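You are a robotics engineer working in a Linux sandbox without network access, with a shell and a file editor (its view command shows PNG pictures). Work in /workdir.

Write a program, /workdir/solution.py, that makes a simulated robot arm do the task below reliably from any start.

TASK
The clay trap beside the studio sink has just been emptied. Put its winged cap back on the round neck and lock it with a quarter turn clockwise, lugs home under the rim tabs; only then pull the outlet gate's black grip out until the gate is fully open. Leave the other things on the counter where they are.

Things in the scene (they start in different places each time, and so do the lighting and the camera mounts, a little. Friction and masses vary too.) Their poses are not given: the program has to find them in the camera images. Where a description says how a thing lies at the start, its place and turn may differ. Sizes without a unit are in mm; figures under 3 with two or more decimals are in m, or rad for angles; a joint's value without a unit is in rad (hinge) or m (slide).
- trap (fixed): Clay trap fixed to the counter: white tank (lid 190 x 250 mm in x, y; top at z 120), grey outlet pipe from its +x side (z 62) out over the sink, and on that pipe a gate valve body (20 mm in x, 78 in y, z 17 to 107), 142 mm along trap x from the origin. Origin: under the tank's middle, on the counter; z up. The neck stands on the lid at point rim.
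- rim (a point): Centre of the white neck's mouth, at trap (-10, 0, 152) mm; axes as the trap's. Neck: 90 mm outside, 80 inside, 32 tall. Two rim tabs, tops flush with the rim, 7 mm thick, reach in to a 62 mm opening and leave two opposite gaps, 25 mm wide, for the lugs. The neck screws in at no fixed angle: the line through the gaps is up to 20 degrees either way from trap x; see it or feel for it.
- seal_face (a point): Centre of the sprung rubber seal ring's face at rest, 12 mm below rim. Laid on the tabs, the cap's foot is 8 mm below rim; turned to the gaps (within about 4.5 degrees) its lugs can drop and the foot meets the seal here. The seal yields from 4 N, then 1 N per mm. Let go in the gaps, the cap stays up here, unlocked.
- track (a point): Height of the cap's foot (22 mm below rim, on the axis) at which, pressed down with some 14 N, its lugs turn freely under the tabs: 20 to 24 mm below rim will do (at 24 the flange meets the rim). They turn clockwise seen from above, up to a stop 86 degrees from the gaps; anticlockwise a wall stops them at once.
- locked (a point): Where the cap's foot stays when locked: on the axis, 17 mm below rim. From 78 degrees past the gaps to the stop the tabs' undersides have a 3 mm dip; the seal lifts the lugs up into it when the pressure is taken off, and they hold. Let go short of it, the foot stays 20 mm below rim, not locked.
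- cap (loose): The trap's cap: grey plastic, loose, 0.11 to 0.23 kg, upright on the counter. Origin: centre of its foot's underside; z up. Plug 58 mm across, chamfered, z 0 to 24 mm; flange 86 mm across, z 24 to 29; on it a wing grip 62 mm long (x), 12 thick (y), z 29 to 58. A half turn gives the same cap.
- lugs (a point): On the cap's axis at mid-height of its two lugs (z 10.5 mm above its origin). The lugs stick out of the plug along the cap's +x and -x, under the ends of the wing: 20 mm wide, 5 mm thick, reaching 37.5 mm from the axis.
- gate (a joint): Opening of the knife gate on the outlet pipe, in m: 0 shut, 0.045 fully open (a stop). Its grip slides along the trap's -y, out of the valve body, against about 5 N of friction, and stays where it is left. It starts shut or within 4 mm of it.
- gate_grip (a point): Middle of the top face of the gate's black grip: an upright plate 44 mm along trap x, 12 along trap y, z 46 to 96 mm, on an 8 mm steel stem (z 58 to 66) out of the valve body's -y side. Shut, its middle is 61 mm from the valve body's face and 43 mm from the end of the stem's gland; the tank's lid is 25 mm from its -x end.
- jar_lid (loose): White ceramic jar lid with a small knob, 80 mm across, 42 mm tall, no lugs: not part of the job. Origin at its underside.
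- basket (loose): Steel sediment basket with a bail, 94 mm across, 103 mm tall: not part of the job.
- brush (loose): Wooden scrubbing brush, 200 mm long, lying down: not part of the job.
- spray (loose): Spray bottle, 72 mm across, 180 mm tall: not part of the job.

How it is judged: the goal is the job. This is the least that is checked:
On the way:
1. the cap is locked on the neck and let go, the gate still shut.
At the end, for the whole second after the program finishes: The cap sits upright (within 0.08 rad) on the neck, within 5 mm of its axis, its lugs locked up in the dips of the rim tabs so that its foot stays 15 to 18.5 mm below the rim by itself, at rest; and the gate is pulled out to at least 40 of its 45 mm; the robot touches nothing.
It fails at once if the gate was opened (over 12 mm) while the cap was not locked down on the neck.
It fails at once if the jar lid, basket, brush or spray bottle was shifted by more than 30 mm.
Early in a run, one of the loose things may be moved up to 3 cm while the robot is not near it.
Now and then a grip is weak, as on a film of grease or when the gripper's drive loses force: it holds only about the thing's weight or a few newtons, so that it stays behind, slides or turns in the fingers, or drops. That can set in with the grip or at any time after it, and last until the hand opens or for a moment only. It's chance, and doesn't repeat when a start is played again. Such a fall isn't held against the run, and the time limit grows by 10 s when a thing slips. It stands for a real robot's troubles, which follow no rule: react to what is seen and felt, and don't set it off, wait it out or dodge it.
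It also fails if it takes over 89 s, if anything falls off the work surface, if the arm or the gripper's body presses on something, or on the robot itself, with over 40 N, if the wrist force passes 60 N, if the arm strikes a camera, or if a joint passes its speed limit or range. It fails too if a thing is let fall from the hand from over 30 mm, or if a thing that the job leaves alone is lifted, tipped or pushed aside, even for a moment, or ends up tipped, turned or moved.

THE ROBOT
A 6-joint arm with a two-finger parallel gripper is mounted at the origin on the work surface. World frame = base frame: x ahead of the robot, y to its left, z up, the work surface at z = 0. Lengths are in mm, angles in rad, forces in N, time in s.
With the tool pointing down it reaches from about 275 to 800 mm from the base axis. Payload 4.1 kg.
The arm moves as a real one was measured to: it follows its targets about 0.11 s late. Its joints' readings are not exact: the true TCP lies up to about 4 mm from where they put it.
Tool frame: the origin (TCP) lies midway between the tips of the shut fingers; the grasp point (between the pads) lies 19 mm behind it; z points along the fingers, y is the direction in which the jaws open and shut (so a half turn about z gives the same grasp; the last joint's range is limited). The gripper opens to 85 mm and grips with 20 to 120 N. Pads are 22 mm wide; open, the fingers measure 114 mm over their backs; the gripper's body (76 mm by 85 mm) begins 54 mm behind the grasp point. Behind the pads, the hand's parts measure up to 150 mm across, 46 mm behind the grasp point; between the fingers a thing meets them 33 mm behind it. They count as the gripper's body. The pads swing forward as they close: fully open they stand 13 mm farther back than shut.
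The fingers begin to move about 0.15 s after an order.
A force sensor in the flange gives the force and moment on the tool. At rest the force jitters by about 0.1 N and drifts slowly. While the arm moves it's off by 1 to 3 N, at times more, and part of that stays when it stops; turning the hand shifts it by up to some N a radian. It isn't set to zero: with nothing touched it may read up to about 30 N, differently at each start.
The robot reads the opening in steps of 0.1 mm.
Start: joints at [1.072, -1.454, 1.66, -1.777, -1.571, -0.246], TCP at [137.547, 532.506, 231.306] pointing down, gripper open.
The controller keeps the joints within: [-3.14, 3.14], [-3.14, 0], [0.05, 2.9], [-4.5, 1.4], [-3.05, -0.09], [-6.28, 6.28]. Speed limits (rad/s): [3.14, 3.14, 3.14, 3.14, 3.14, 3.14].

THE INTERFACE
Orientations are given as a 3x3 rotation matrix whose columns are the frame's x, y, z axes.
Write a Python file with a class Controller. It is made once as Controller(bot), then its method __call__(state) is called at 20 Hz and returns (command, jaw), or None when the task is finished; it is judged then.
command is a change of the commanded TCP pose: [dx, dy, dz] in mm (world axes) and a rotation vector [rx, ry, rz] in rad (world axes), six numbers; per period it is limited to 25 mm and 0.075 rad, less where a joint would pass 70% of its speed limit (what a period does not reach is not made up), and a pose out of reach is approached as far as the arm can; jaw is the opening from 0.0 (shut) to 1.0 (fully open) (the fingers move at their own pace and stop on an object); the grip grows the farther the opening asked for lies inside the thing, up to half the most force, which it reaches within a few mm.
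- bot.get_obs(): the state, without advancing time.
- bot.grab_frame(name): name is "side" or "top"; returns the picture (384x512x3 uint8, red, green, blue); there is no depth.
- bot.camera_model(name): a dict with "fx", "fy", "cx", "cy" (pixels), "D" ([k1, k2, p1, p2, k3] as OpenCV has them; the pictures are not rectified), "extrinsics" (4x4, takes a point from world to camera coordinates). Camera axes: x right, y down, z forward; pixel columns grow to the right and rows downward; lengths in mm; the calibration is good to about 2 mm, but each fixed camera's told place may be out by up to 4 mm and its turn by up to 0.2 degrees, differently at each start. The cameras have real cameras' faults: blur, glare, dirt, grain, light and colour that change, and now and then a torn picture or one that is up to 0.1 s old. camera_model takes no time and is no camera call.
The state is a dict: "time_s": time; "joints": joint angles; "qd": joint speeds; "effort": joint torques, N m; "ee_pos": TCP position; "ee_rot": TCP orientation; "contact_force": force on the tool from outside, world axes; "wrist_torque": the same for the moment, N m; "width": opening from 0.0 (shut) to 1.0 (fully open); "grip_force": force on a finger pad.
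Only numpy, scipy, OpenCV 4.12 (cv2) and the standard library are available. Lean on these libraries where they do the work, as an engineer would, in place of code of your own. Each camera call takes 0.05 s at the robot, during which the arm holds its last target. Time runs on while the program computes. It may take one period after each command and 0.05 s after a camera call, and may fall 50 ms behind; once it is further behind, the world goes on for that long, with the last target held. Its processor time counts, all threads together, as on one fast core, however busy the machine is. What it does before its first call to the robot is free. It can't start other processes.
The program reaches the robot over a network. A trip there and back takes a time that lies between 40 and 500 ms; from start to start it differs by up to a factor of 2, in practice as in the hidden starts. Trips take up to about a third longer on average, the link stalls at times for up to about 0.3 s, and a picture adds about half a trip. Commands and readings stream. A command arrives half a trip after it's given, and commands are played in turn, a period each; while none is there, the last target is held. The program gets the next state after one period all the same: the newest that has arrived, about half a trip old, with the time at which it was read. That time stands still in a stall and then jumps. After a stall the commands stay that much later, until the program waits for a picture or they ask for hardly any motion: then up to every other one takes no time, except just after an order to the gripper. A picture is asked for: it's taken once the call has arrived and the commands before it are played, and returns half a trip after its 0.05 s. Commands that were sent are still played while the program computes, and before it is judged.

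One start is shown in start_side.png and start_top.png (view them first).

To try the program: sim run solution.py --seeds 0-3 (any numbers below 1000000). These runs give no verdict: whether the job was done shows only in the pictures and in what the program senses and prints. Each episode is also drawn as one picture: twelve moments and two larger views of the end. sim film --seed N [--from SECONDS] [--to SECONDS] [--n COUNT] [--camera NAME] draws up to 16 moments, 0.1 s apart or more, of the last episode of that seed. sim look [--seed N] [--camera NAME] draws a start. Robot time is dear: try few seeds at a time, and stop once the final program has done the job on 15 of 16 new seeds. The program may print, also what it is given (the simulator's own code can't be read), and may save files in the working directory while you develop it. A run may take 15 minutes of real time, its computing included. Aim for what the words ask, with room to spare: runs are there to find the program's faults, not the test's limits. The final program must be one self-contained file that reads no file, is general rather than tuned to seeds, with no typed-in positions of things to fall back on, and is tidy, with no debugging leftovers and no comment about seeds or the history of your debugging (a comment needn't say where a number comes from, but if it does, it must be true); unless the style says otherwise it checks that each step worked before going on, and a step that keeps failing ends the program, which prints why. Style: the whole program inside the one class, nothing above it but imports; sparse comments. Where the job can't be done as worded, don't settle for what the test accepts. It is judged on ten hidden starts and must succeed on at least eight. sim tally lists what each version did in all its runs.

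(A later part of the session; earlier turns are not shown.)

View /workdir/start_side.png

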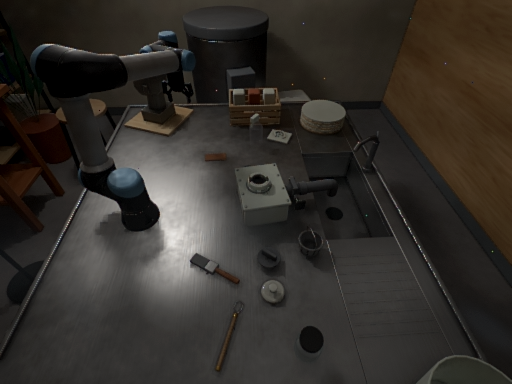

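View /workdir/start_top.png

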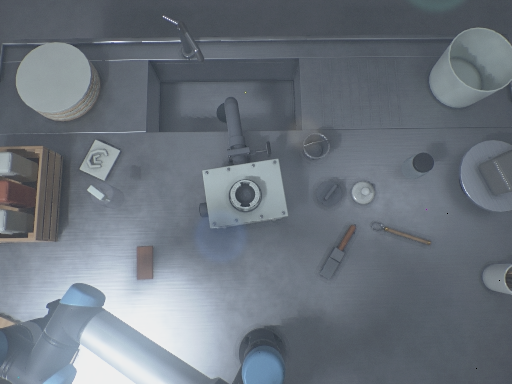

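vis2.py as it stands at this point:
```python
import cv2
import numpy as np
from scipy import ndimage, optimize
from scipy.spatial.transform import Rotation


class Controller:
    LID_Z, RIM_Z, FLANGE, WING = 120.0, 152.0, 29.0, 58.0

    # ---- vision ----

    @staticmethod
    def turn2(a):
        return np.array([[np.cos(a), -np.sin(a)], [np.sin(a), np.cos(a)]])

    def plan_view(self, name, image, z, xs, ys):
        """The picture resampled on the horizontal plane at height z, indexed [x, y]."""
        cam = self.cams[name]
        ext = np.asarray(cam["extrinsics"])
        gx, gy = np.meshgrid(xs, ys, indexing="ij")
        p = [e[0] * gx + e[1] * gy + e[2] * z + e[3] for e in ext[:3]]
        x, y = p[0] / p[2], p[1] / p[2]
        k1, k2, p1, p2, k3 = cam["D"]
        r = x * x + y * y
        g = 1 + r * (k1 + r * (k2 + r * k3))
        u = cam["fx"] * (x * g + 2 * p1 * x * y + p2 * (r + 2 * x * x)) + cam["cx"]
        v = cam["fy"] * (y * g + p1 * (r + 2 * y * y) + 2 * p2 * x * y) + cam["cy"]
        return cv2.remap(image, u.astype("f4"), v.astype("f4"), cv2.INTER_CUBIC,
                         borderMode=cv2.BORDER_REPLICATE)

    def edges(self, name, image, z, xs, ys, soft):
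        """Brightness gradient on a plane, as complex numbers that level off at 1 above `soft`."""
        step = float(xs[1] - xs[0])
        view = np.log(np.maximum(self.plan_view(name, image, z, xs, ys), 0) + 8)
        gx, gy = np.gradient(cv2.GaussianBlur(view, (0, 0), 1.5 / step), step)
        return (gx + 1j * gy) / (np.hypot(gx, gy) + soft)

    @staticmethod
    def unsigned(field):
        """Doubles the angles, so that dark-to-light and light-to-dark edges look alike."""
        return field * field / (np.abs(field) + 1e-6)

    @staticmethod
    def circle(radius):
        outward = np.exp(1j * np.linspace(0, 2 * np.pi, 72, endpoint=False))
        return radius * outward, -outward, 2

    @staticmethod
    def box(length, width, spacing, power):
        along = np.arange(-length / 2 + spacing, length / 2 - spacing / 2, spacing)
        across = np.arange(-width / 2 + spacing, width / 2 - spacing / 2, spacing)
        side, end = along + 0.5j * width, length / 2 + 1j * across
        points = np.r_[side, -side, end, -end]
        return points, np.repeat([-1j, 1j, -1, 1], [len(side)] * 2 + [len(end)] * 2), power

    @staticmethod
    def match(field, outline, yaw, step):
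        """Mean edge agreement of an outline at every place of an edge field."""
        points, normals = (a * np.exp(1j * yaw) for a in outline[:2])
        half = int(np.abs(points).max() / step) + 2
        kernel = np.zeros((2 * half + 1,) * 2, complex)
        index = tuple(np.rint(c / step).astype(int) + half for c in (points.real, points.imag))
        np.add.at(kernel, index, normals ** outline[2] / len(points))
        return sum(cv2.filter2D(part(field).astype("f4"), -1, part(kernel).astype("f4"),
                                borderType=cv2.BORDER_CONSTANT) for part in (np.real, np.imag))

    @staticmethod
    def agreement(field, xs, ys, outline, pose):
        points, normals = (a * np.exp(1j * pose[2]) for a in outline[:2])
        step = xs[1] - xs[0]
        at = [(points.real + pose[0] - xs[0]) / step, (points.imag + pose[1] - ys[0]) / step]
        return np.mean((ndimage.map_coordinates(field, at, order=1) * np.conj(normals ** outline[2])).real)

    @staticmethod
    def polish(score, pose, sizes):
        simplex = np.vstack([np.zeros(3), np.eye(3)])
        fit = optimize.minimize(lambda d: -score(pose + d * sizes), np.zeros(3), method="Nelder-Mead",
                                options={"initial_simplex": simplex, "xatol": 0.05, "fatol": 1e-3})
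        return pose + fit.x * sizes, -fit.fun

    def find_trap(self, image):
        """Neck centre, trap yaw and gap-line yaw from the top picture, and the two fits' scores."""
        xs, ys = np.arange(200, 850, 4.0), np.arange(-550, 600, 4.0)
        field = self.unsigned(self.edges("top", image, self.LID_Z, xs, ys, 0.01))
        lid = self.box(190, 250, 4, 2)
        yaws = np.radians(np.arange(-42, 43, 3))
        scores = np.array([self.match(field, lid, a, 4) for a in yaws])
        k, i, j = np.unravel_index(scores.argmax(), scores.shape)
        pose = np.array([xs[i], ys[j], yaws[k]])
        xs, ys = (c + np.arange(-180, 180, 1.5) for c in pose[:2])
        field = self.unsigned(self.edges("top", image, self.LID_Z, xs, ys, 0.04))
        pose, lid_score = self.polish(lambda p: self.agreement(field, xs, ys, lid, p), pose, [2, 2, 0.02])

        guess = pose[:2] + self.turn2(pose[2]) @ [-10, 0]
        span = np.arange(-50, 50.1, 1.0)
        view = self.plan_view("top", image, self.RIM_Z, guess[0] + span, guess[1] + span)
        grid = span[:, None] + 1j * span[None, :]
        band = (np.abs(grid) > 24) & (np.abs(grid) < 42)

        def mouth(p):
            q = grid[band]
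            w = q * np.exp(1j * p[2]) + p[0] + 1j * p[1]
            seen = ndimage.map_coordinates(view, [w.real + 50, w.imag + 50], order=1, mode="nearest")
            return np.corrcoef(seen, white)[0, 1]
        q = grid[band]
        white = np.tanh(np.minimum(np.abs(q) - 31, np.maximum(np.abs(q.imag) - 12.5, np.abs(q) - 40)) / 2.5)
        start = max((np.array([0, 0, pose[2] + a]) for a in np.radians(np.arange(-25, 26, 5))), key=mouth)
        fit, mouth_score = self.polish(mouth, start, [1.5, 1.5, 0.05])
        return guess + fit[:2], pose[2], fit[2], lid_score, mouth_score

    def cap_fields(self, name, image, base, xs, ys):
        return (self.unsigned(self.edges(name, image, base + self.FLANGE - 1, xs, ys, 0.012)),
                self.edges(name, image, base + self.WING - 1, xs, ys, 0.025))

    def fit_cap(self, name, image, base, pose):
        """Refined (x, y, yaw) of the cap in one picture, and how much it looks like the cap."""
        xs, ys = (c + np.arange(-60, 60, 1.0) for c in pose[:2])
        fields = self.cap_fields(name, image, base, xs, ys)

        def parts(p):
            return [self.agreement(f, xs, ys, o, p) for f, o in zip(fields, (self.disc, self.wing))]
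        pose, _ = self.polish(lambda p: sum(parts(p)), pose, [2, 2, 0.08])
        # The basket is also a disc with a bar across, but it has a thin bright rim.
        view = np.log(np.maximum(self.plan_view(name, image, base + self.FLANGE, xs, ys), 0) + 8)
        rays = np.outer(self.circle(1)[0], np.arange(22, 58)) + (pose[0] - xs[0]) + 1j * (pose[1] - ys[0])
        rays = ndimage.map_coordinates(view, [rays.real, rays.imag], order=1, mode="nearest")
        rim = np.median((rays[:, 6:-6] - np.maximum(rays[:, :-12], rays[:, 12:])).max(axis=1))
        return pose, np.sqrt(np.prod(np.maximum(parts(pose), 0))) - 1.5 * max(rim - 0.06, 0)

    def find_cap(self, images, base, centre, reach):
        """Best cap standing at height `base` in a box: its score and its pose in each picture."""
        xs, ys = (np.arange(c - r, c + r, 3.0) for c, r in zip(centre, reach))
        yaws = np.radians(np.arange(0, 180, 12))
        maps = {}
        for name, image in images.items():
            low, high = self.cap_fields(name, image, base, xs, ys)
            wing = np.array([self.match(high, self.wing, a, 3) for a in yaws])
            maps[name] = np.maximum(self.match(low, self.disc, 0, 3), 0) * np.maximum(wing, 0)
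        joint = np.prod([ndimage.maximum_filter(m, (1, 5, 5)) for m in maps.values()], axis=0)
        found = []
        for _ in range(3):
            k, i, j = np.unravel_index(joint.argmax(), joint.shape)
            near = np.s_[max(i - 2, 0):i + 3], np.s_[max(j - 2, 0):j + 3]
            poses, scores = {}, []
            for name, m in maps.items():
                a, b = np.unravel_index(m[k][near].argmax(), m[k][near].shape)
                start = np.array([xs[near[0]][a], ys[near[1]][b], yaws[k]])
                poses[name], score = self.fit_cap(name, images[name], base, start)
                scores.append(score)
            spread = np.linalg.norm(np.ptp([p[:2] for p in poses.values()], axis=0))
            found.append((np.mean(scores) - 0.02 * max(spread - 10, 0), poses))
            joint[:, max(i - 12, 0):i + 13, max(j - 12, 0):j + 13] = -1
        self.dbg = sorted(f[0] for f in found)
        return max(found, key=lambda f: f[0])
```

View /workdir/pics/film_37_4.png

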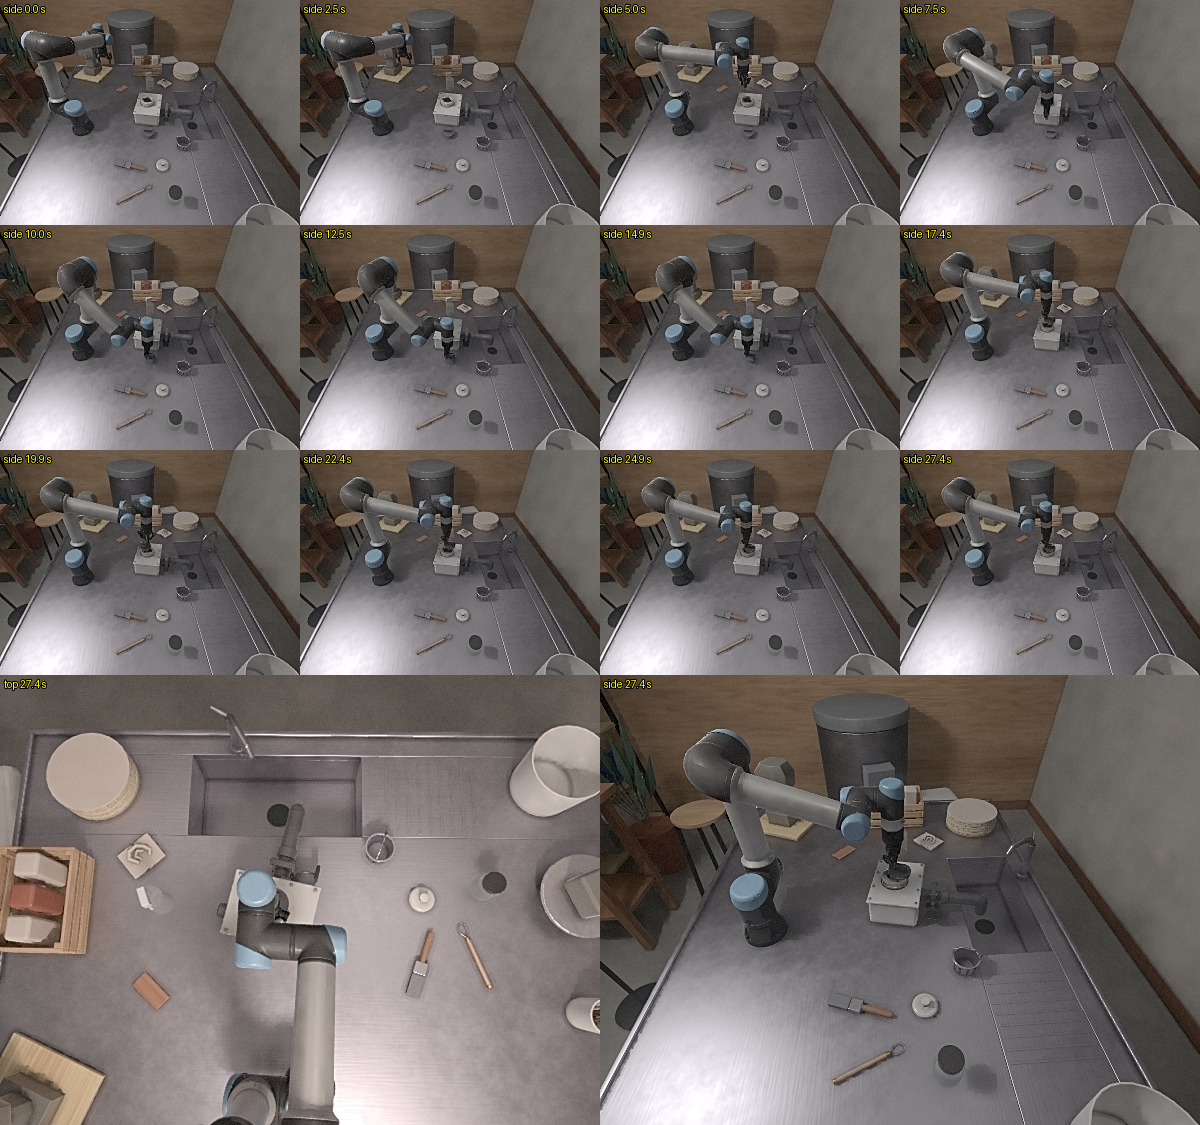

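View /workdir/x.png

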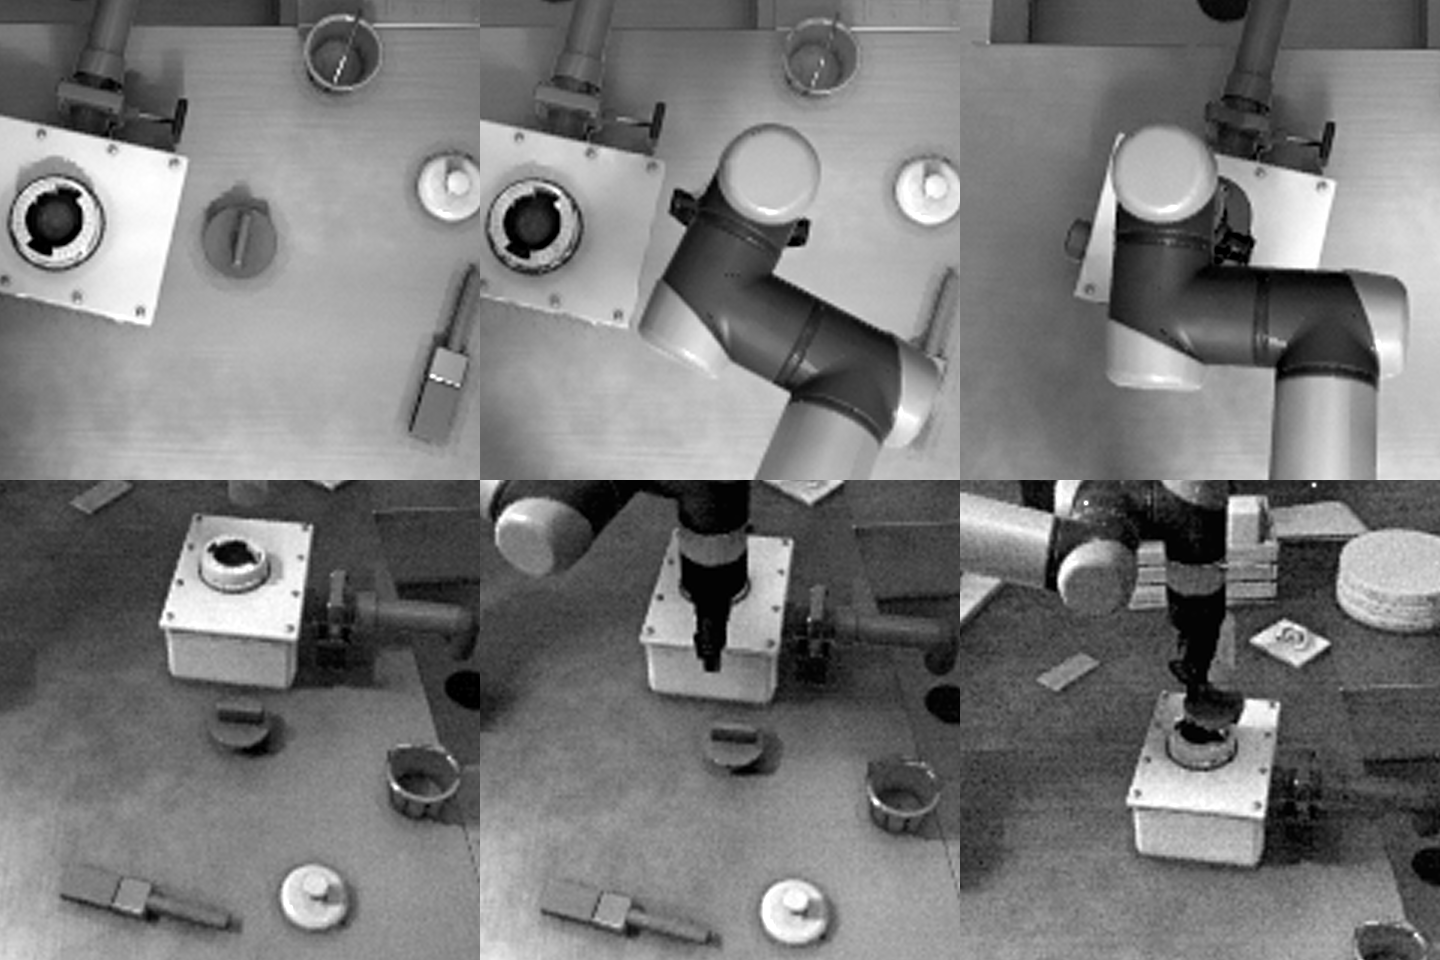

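```bash
cd /workdir; cat > head.py <<'E'
import cv2
import numpy as np
from scipy import ndimage, optimize
from scipy.interpolate import BPoly


class Controller:
    """Locks the cap on the clay trap, then opens the gate. Poses are (x, y, z, yaw), tool down."""

    DT = 0.05
    LID_Z, RIM_Z, FLANGE, WING = 120.0, 152.0, 29.0, 58.0
    TIP_GAP = 0.7        # fingertips above the flange while the cap is held
    CARRY_Z = 212.0
    SENSOR_ARM = 273.0   # from the point the wrist moments refer to, down to the TCP
    SIDE_SHARE = 0.3     # weight of the side camera in a position seen by both

    class Setback(Exception):
        """A step did not work."""

    def __init__(self, bot):
        cv2.setNumThreads(1)
        self.disc, self.wing = self.circle(43), self.box(60, 9, 3, 1)
        self.bot = bot
        self.cams = {name: bot.camera_model(name) for name in ("top", "side")}
        self.zero = np.zeros(6)
        self.goal = np.zeros(4)
        self.sense(bot.get_obs())
        self.home, self.goal, self.sent = self.pose.copy(), self.pose.copy(), self.pose.copy()
        self.jaw = 85.0
        self.z_bias = None
        self.job = self.run()

    def __call__(self, state):
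        self.sense(state)
        try:
            next(self.job)
        except StopIteration:
            return None
        except self.Setback as why:
            print(f"Stopped: {why}")
            return None
        dx, dy, dz, turn = self.goal - self.sent
        self.sent = self.goal.copy()
        return [dx, dy, dz, 0.0, 0.0, turn], self.jaw / 85

    def sense(self, state):
        rot = np.asarray(state["ee_rot"])
        yaw = self.nearest(np.arctan2(rot[1, 0], rot[0, 0]), self.goal[3], 2 * np.pi)
        self.pose = np.r_[state["ee_pos"], yaw]
        self.raw = np.r_[state["contact_force"], state["wrist_torque"]]
        self.force, self.moment = np.split(self.raw - self.zero, 2)
        self.width, self.squeeze = 85 * state["width"], state["grip_force"]
        self.time = state["time_s"]

    @staticmethod
    def nearest(angle, to, period=np.pi):
        return to + (angle - to + period / 2) % period - period / 2

    @staticmethod
    def heading(angle):
        return np.array([np.cos(angle), np.sin(angle)])

    # ---- the job ----

    def run(self):
        yield from self.attempt("finding the trap", self.survey, 4)
        yield from self.attempt("locking the cap", self.fit_and_lock, 5, self.stand_back)
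        yield from self.attempt("opening the gate", self.open_gate, 4, self.let_go)
        yield from self.move([*self.goal[:2], self.CARRY_Z, self.goal[3]])
        yield from self.rest()
        print(f"Done at {self.time:.1f} s.")

    def attempt(self, what, step, tries, recover=None):
        for _ in range(tries):
            try:
                return (yield from step())
            except self.Setback as why:
                print(f"{self.time:.1f} s, {what}: {why}")
                if recover:
                    yield from recover()
        raise self.Setback(f"{what} failed {tries} times")

    def survey(self):
        yield
        self.seen_neck, self.trap_yaw, self.gap_yaw, lid, mouth = self.find_trap(self.picture("top"))
        if lid < 0.25 or mouth < 0.75:
            raise self.Setback("no clear view of the lid and neck")
        self.neck = self.gate = None

    def fit_and_lock(self):
        cap, base = yield from self.approach_cap()
        yield from self.grasp_cap(cap, base)
        if base <= self.LID_Z or self.depth() < 14.5:
            yield from self.carry()
            yield from self.seat()
        yield from self.lock()

    def approach_cap(self):
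        """Finds the cap and hovers by it; returns its (x, y, yaw) and the height of its foot."""
        images = {name: self.picture(name) for name in self.cams}
        places = [(0.0, (510, 0), (310, 620))]
        if self.z_bias is not None:
            places += [(self.LID_Z, self.seen_neck, (150, 150)), (self.RIM_Z - 10, self.seen_neck, (66, 66))]
        (score, seen), base = max(((self.find_cap(images, *p), p[0]) for p in places), key=lambda f: f[0][0])
        if score < 0.37:
            raise self.Setback("no upright cap in sight")
        shift = self.SIDE_SHARE * (seen["side"] - seen["top"])
        cap = seen["top"] + shift
        if not 280 < np.hypot(*cap[:2]) < 790:
            raise self.Setback("the cap is out of reach")
        if self.neck is None:
            self.neck = self.seen_neck + shift[:2]

        yaw = self.nearest(cap[2], self.goal[3])
        self.jaw = 42.0
        over_trap = [*self.seen_neck, 330, (self.goal[3] + yaw) / 2]
        if base > 0:
            yield from self.move([*cap[:2], base + 90, yaw], via=[over_trap])
            return cap, base

        # The cap may have been moved meanwhile: look again, from behind it as the side camera sees it.
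        away = np.asarray(self.cams["side"]["extrinsics"])[2, :2]
        yield from self.move([*(cap[:2] + 30 * away / np.linalg.norm(away)), 190, yaw], via=[over_trap])
        yield from self.rest()
        score, now = self.find_cap({"side": self.picture("side")}, base, cap[:2], (90, 90), within=45)
        change = now["side"] - seen["side"]
        change[2] = self.nearest(change[2], 0)
        if score < 0.33:
            raise self.Setback("the cap is not where it was seen")
        if np.hypot(*change[:2]) > 4 or abs(change[2]) > 0.15:
            cap = cap + change
        return cap, base

    def grasp_cap(self, cap, base):
        """Feels for the flange with the open fingertips, then closes on the wing just above it."""
        yaw = self.nearest(cap[2], self.goal[3])
        flange = base + self.FLANGE + (self.z_bias or 0)
        margin = 8 if base <= self.LID_Z else 20
        over = [*cap[:2], self.goal[2], yaw]
        if np.abs(over - self.goal).max() > 0.5:
            yield from self.move(over)
        yield from self.move([*cap[:2], flange + margin, yaw], speed=250)
        yield from self.tare()
        for _ in self.ticks(10, "the fingertips never met the flange"):
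            if self.force[2] > 3.5:
                break
            if self.pose[2] < flange - margin:
                raise self.Setback("no flange under the fingertips")
            yield self.creep([0, 0, -5, 0], lead=1.2)
        # The pads swing forward about 2 mm as they close.
        touch = self.pose[2] + 2.0
        if base == 0:
            self.z_bias = touch - self.FLANGE
        self.goal[2] = touch + self.TIP_GAP
        yield from self.wait(0.15)
        yield from self.grip()

    def grip(self):
        for _ in range(3):
            while self.jaw > 0:
                self.jaw = max(self.jaw - 3, 0)
                yield
            yield from self.wait(0.45)
            if not 8 < self.width < 15:
                raise self.Setback(f"the fingers closed to {self.width:.1f} mm")
            if self.squeeze > 25:
                return
            print(f"{self.time:.1f} s: weak grip, gripping again")
            self.jaw = 30.0
            yield from self.wait(0.6)
        raise self.Setback("the grip stays weak")

    def check_held(self):
        if self.width < 6:
            raise self.Setback("it slipped out of the fingers")

    def depth(self):
        """How far the held cap's foot is below the rim."""
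        return self.RIM_Z + self.FLANGE + self.TIP_GAP + self.z_bias - self.pose[2]

    def carry(self):
        z = self.CARRY_Z + self.z_bias
        yaw = self.nearest(self.gap_yaw, self.goal[3])
        for target in ([*self.goal[:2], z, self.goal[3]], [*self.neck, z, yaw]):
            for _ in self.move(target, speed=300):
                self.check_held()
                yield

    def contact_point(self, force, moment):
        """Where, beside the tool axis, the cap's foot is being pushed up."""
        arm = self.SENSOR_ARM + self.FLANGE
        return np.array([-1000 * moment[1] - arm * force[0], 1000 * moment[0] - arm * force[1]]) / force[2]

    def seat(self):
        """Lowers the cap until its lugs are in the gaps, sliding away from whatever holds it up."""
        yield from self.tare()
        start = self.goal.copy()
        best, since = self.depth(), self.time
        load = np.zeros(6)
        sweep, span = -1, np.radians(6)
        while self.depth() < 12.5:
            self.check_held()
            depth = self.depth()
            if depth > best + 1:
                best, since = depth, self.time
            if self.time - since > 7 or np.hypot(*(self.goal - start)[:2]) > 25:
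                raise self.Setback(f"the cap will not go in (foot {depth:.1f} mm below the rim)")
            load += 0.4 * (self.raw - self.zero - load)
            velocity = np.r_[self.give(self.force[:2]), 0, 0]
            if self.force[2] < 7:
                velocity[2] = -9 if depth < -4 else -5
            else:
                velocity[2] = 0.15 * (self.force[2] - 11)
            if min(load[2], self.force[2]) > 4 and depth < 10.5:
                point = self.contact_point(load[:3], load[3:])
                velocity[:2] -= 4 * point / max(np.hypot(*point), 20)
                if depth > 4.5 and self.time - since > 1:
                    if sweep * (self.goal[3] - start[3]) > span or sweep * self.moment[2] < -0.5:
                        sweep, span = -sweep, span + np.radians(4)
                    velocity[3] = 0.17 * sweep
            yield self.creep(velocity, lead=2.0 if depth < -4 else 1.2)
        self.gap_yaw = self.pose[3]
        self.neck = self.pose[:2].copy()

    def lock(self):
        """Presses the cap down, turns it to the stop and checks that the lugs rise into the dips."""
        for _ in self.ticks(8, "the flange never met the rim"):
            self.check_held()
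            if self.force[2] > 21:
                break
            yield self.creep([*self.give(self.force[:2]), -6 if self.force[2] < 12 else -3, 0], lead=1.5)
        bottom = self.pose[2]
        if self.depth() < 15:
            raise self.Setback("the cap is jammed above the track")
        self.goal[2] = bottom + 1.3
        yield from self.wait(0.3)

        gaps = self.nearest(self.gap_yaw, self.pose[3] + np.pi / 4)
        drag = []
        for _ in self.ticks(12, "the turn takes too long"):
            self.check_held()
            sent, turned = np.degrees(gaps - self.goal[3]), np.degrees(gaps - self.pose[3])
            if turned < 72:
                drag.append(self.moment[2])
            resistance = self.moment[2] - (np.median(drag[-12:]) if drag else 0)
            if resistance > 0.5 and turned > 72 or self.moment[2] > 1.5 or turned > 98:
                break
            rate = 0.55 if sent < 76 else 0.14
            yield self.creep([*self.give(self.force[:2]), 0, -rate])
        self.goal[3] = self.pose[3] + 0.02
        yield from self.wait(0.2)

        for _ in self.ticks(5, "the seal did not stop pushing"):
            if self.force[2] < 3.5 or self.pose[2] > bottom + 10:
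                break
            yield self.creep([*self.give(self.force[:2]), 4, 0], lead=1.0)
        rise = self.pose[2] - bottom
        print(f"{self.time:.1f} s: turned {turned:.0f} deg, the cap rose {rise:.1f} mm from the rim")
        if not (5.8 < rise < 9.5 and turned > 72):
            raise self.Setback("the lugs are not in the dips")
        self.goal[2] = self.pose[2]
        yield from self.let_go()

    def let_go(self):
        self.jaw = 42.0
        for _ in self.ticks(3, "the hand does not open"):
            if self.width > 36:
                return
            yield

    def stand_back(self):
        self.goal = self.pose.copy()
        yield from self.let_go()
        if np.abs(self.goal - self.home)[:3].max() > 5:
            yield from self.move([*self.goal[:2], 250, self.goal[3]])
            yaw = self.nearest(self.home[3], self.goal[3])
            yield from self.move([*self.home[:3], yaw], via=[[*self.seen_neck, 300, (self.goal[3] + yaw) / 2]])
        yield from self.rest()

    def open_gate(self):
        along, out = self.heading(self.trap_yaw), self.heading(self.trap_yaw - np.pi / 2)
        shut = self.neck + 152 * along + 100 * out
        yaw = self.nearest(self.trap_yaw, self.goal[3])
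        z = 77 + self.z_bias
        if self.gate is None:
            # Aim a little outward, so that closing cannot jam the gate against its seat.
            self.gate = 4.0
            yield from self.move([*self.goal[:2], self.CARRY_Z, self.goal[3]])
            yield from self.move([*(shut + self.gate * out), self.CARRY_Z, yaw])
        yield from self.move([*(shut + self.gate * out), z, yaw], speed=200)
        yield from self.tare()
        yield from self.grip()
        for _ in self.ticks(12, "the pull takes too long"):
            self.check_held()
            self.gate = (self.pose[:2] - shut) @ out - (self.width - 11) / 2
            pull = -self.force[:2] @ out
            if self.width > 16:
                raise self.Setback("the fingers were pried open")
            if pull > 17:
                break
            if self.gate > 56:
                raise self.Setback("no stop felt")
            fast = (self.goal[:2] - shut) @ out < 37
            sideways = along * (self.give(self.force[:2]) @ along)
            yield self.creep([*((14 if fast else 5) * out + sideways), 0, 0], lead=4.0 if fast else 2.0)
        self.goal[:2] = self.pose[:2] - 0.5 * out
        print(f"{self.time:.1f} s: the gate stopped at about {self.gate:.0f} mm")
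        if self.gate < 39:
            raise self.Setback("the gate is stuck short of open")
        yield from self.wait(0.2)
        yield from self.let_go()

    # ---- motion ----

    def wait(self, seconds):
        for _ in range(round(seconds / self.DT)):
            yield

    def ticks(self, seconds, complaint):
        yield from range(round(seconds / self.DT))
        raise self.Setback(complaint)

    def move(self, target, via=(), speed=420.0):
        """A smooth free move along the Bezier curve with control points `via`."""
        curve = BPoly(np.array([self.goal, *via, target], float)[:, None], [0, 1])
        slope = curve.derivative()(np.linspace(0, 1, 21))
        length, turn = np.linalg.norm(slope[:, :3], axis=1).mean(), np.abs(slope[:, 3]).max()
        seconds = max(np.pi / 2 * length / speed, np.pi / 2 * turn, np.sqrt(length / 250))
        for phase in np.linspace(0, np.pi, int(seconds / self.DT) + 3)[1:]:
            self.goal = curve((1 - np.cos(phase)) / 2)
            yield

    def rest(self):
        for _ in self.ticks(3, "the arm is not where it was sent"):
            if np.all(np.abs(self.goal - self.pose) < [0.5, 0.5, 0.5, 0.01]):
                return
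            yield

    def tare(self):
        yield from self.rest()
        yield from self.wait(0.15)
        readings = []
        for _ in self.wait(0.2):
            readings.append(self.raw)
            yield
        self.zero = np.mean(readings, axis=0)
        self.force, self.moment = np.split(self.raw - self.zero, 2)

    def creep(self, velocity, lead=3.0):
        """One period of contact motion. The target never runs far ahead of the arm, which bounds the force."""
        ahead = self.goal - self.pose
        limit = np.maximum([lead, lead, lead, 0.16], np.abs(ahead))
        self.goal = self.pose + np.clip(ahead + self.DT * np.asarray(velocity), -limit, limit)

    @staticmethod
    def give(force):
        """Velocity with which the hand yields to a sideways force."""
        size = np.linalg.norm(force)
        return 0.3 * force * max(size - 2, 0) / max(size, 2)

    # ---- vision ----

    def picture(self, name):
        """Grey median of three frames, which rejects a torn one."""
        return np.median([self.bot.grab_frame(name).astype("f4").mean(axis=2) for _ in range(3)], axis=0)

E
python3 - <<'E'
s=open('vis2.py').read()
s=s[s.index('    def plan_view('):]
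s=s.replace("        self.dbg = sorted(f[0] for f in found)\n","")
s=s.replace("self.turn2(pose[2]) @ [-10, 0]","-10 * self.heading(pose[2])").replace("+ -10 *","- 10 *")
s=s.replace("centre, reach):","centre, reach, within=np.inf):")
s=s.replace("        found = []\n","        joint[:, np.hypot(xs[:, None] - centre[0], ys - centre[1]) > within] = -1\n        found = []\n")
a=s.index("        grid = span[:, None]");b=s.index("        start = max((np")
s=s[:a]+'''        grid = span[:, None] + 1j * span
        band = grid[(np.abs(grid) > 24) & (np.abs(grid) < 42)]
        slots = np.maximum(np.abs(band.imag) - 12.5, np.abs(band) - 40)
        white = np.tanh(np.minimum(np.abs(band) - 31, slots) / 2.5)

        def mouth(p):
            at = band * np.exp(1j * p[2]) + p[0] + 1j * p[1]
            seen = ndimage.map_coordinates(view, [at.real + 50, at.imag + 50], order=1, mode="nearest")
            return np.corrcoef(seen, white)[0, 1]
'''+s[b:]
open('solution.py','w').write(open('head.py').read()+s)
E
cat > wrap.py <<'E'

_Base = Controller
class Controller(_Base):
    def __init__(s, bot):
        s.log=[];s.fr=[];super().__init__(bot)
    def picture(s,n):
        r=super().picture(n);s.fr.append((n,s.time,r));return r
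    def find_cap(s,*a,**k):
        r=super().find_cap(*a,**k);print('  %.1f cap base %d %.2f'%(s.time,a[1],r[0]),{n:(p*[1,1,57.3]).round(1).tolist() for n,p in r[1].items()});return r
    def find_trap(s,*a):
        r=super().find_trap(*a);print('  trap',r[0].round(1),np.degrees(r[1:3]).round(1),np.round(r[3:],2));return r
    def seat(s):
        a=s.goal.copy();t=s.time
        yield from super().seat();print('  seated in %.1f s'%(s.time-t),((s.pose-a)*[1,1,0,57.3]).round(1),'zbias %.1f'%s.z_bias)
    def __call__(s,st):
        r=super().__call__(st)
        g=s.job;names=[]
        while g is not None and hasattr(g,'gi_code'): names.append(g.gi_code.co_name);g=g.gi_yieldfrom
        names=[n for n in names if n not in('run','attempt','fit_and_lock')]
        s.log.append((names[0][:6] if names else '',st,s.goal.copy(),s.jaw,s.raw-s.zero))
        if r is None:
            import pickle,os
            f='/workdir/logs/%d.pkl'%os.getpid();pickle.dump((s.log,s.fr,s.cams),open(f,'wb'))
            q=np.array([l[1]['grip_force'] for l in s.log]);w=np.array([l[1]['width']*85 for l in s.log]);j=np.array([l[3] for l in s.log])
            k=np.convolve(j==0,np.ones(8))[:len(j)]>7.5
            print('  log',f,'min squeeze %.0f'%(q[k].min() if k.any() else -1))
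        return r
E
mkdir -p logs; cat solution.py wrap.py > dev.py; sim run dev.py --seeds 4
```

```text
seed 4: ran (47.72 s, 1.88 s of it while the program computed)
  peaks (forces smoothed over 0.04 s; joint_speed as a share of its limit): {'wrist_N': 21.64, 'joint_speed': 0.33}
  printed:
      trap [483.4 116. ] [-12.3 -25.5] [0.66 0.95]
      0.0 cap base 0 0.55 {'top': [476.6, -89.6, 168.5], 'side': [477.5, -90.4, 167.6]}
      6.6 cap base 0 0.46 {'side': [495.1, -98.7, 168.7]}
      seated in 7.9 s [-0.6  2.5 -0.   0. ] zbias 2.2
    32.6 s: turned 87 deg, the cap rose 7.2 mm from the rim
    44.6 s: the gate stopped at about 45 mm
    Done at 46.3 s.
      log /workdir/logs/14759.pkl min squeeze 59
seed 4 drawn, picture: /workdir/pics/film_38_4.png
1 run
```

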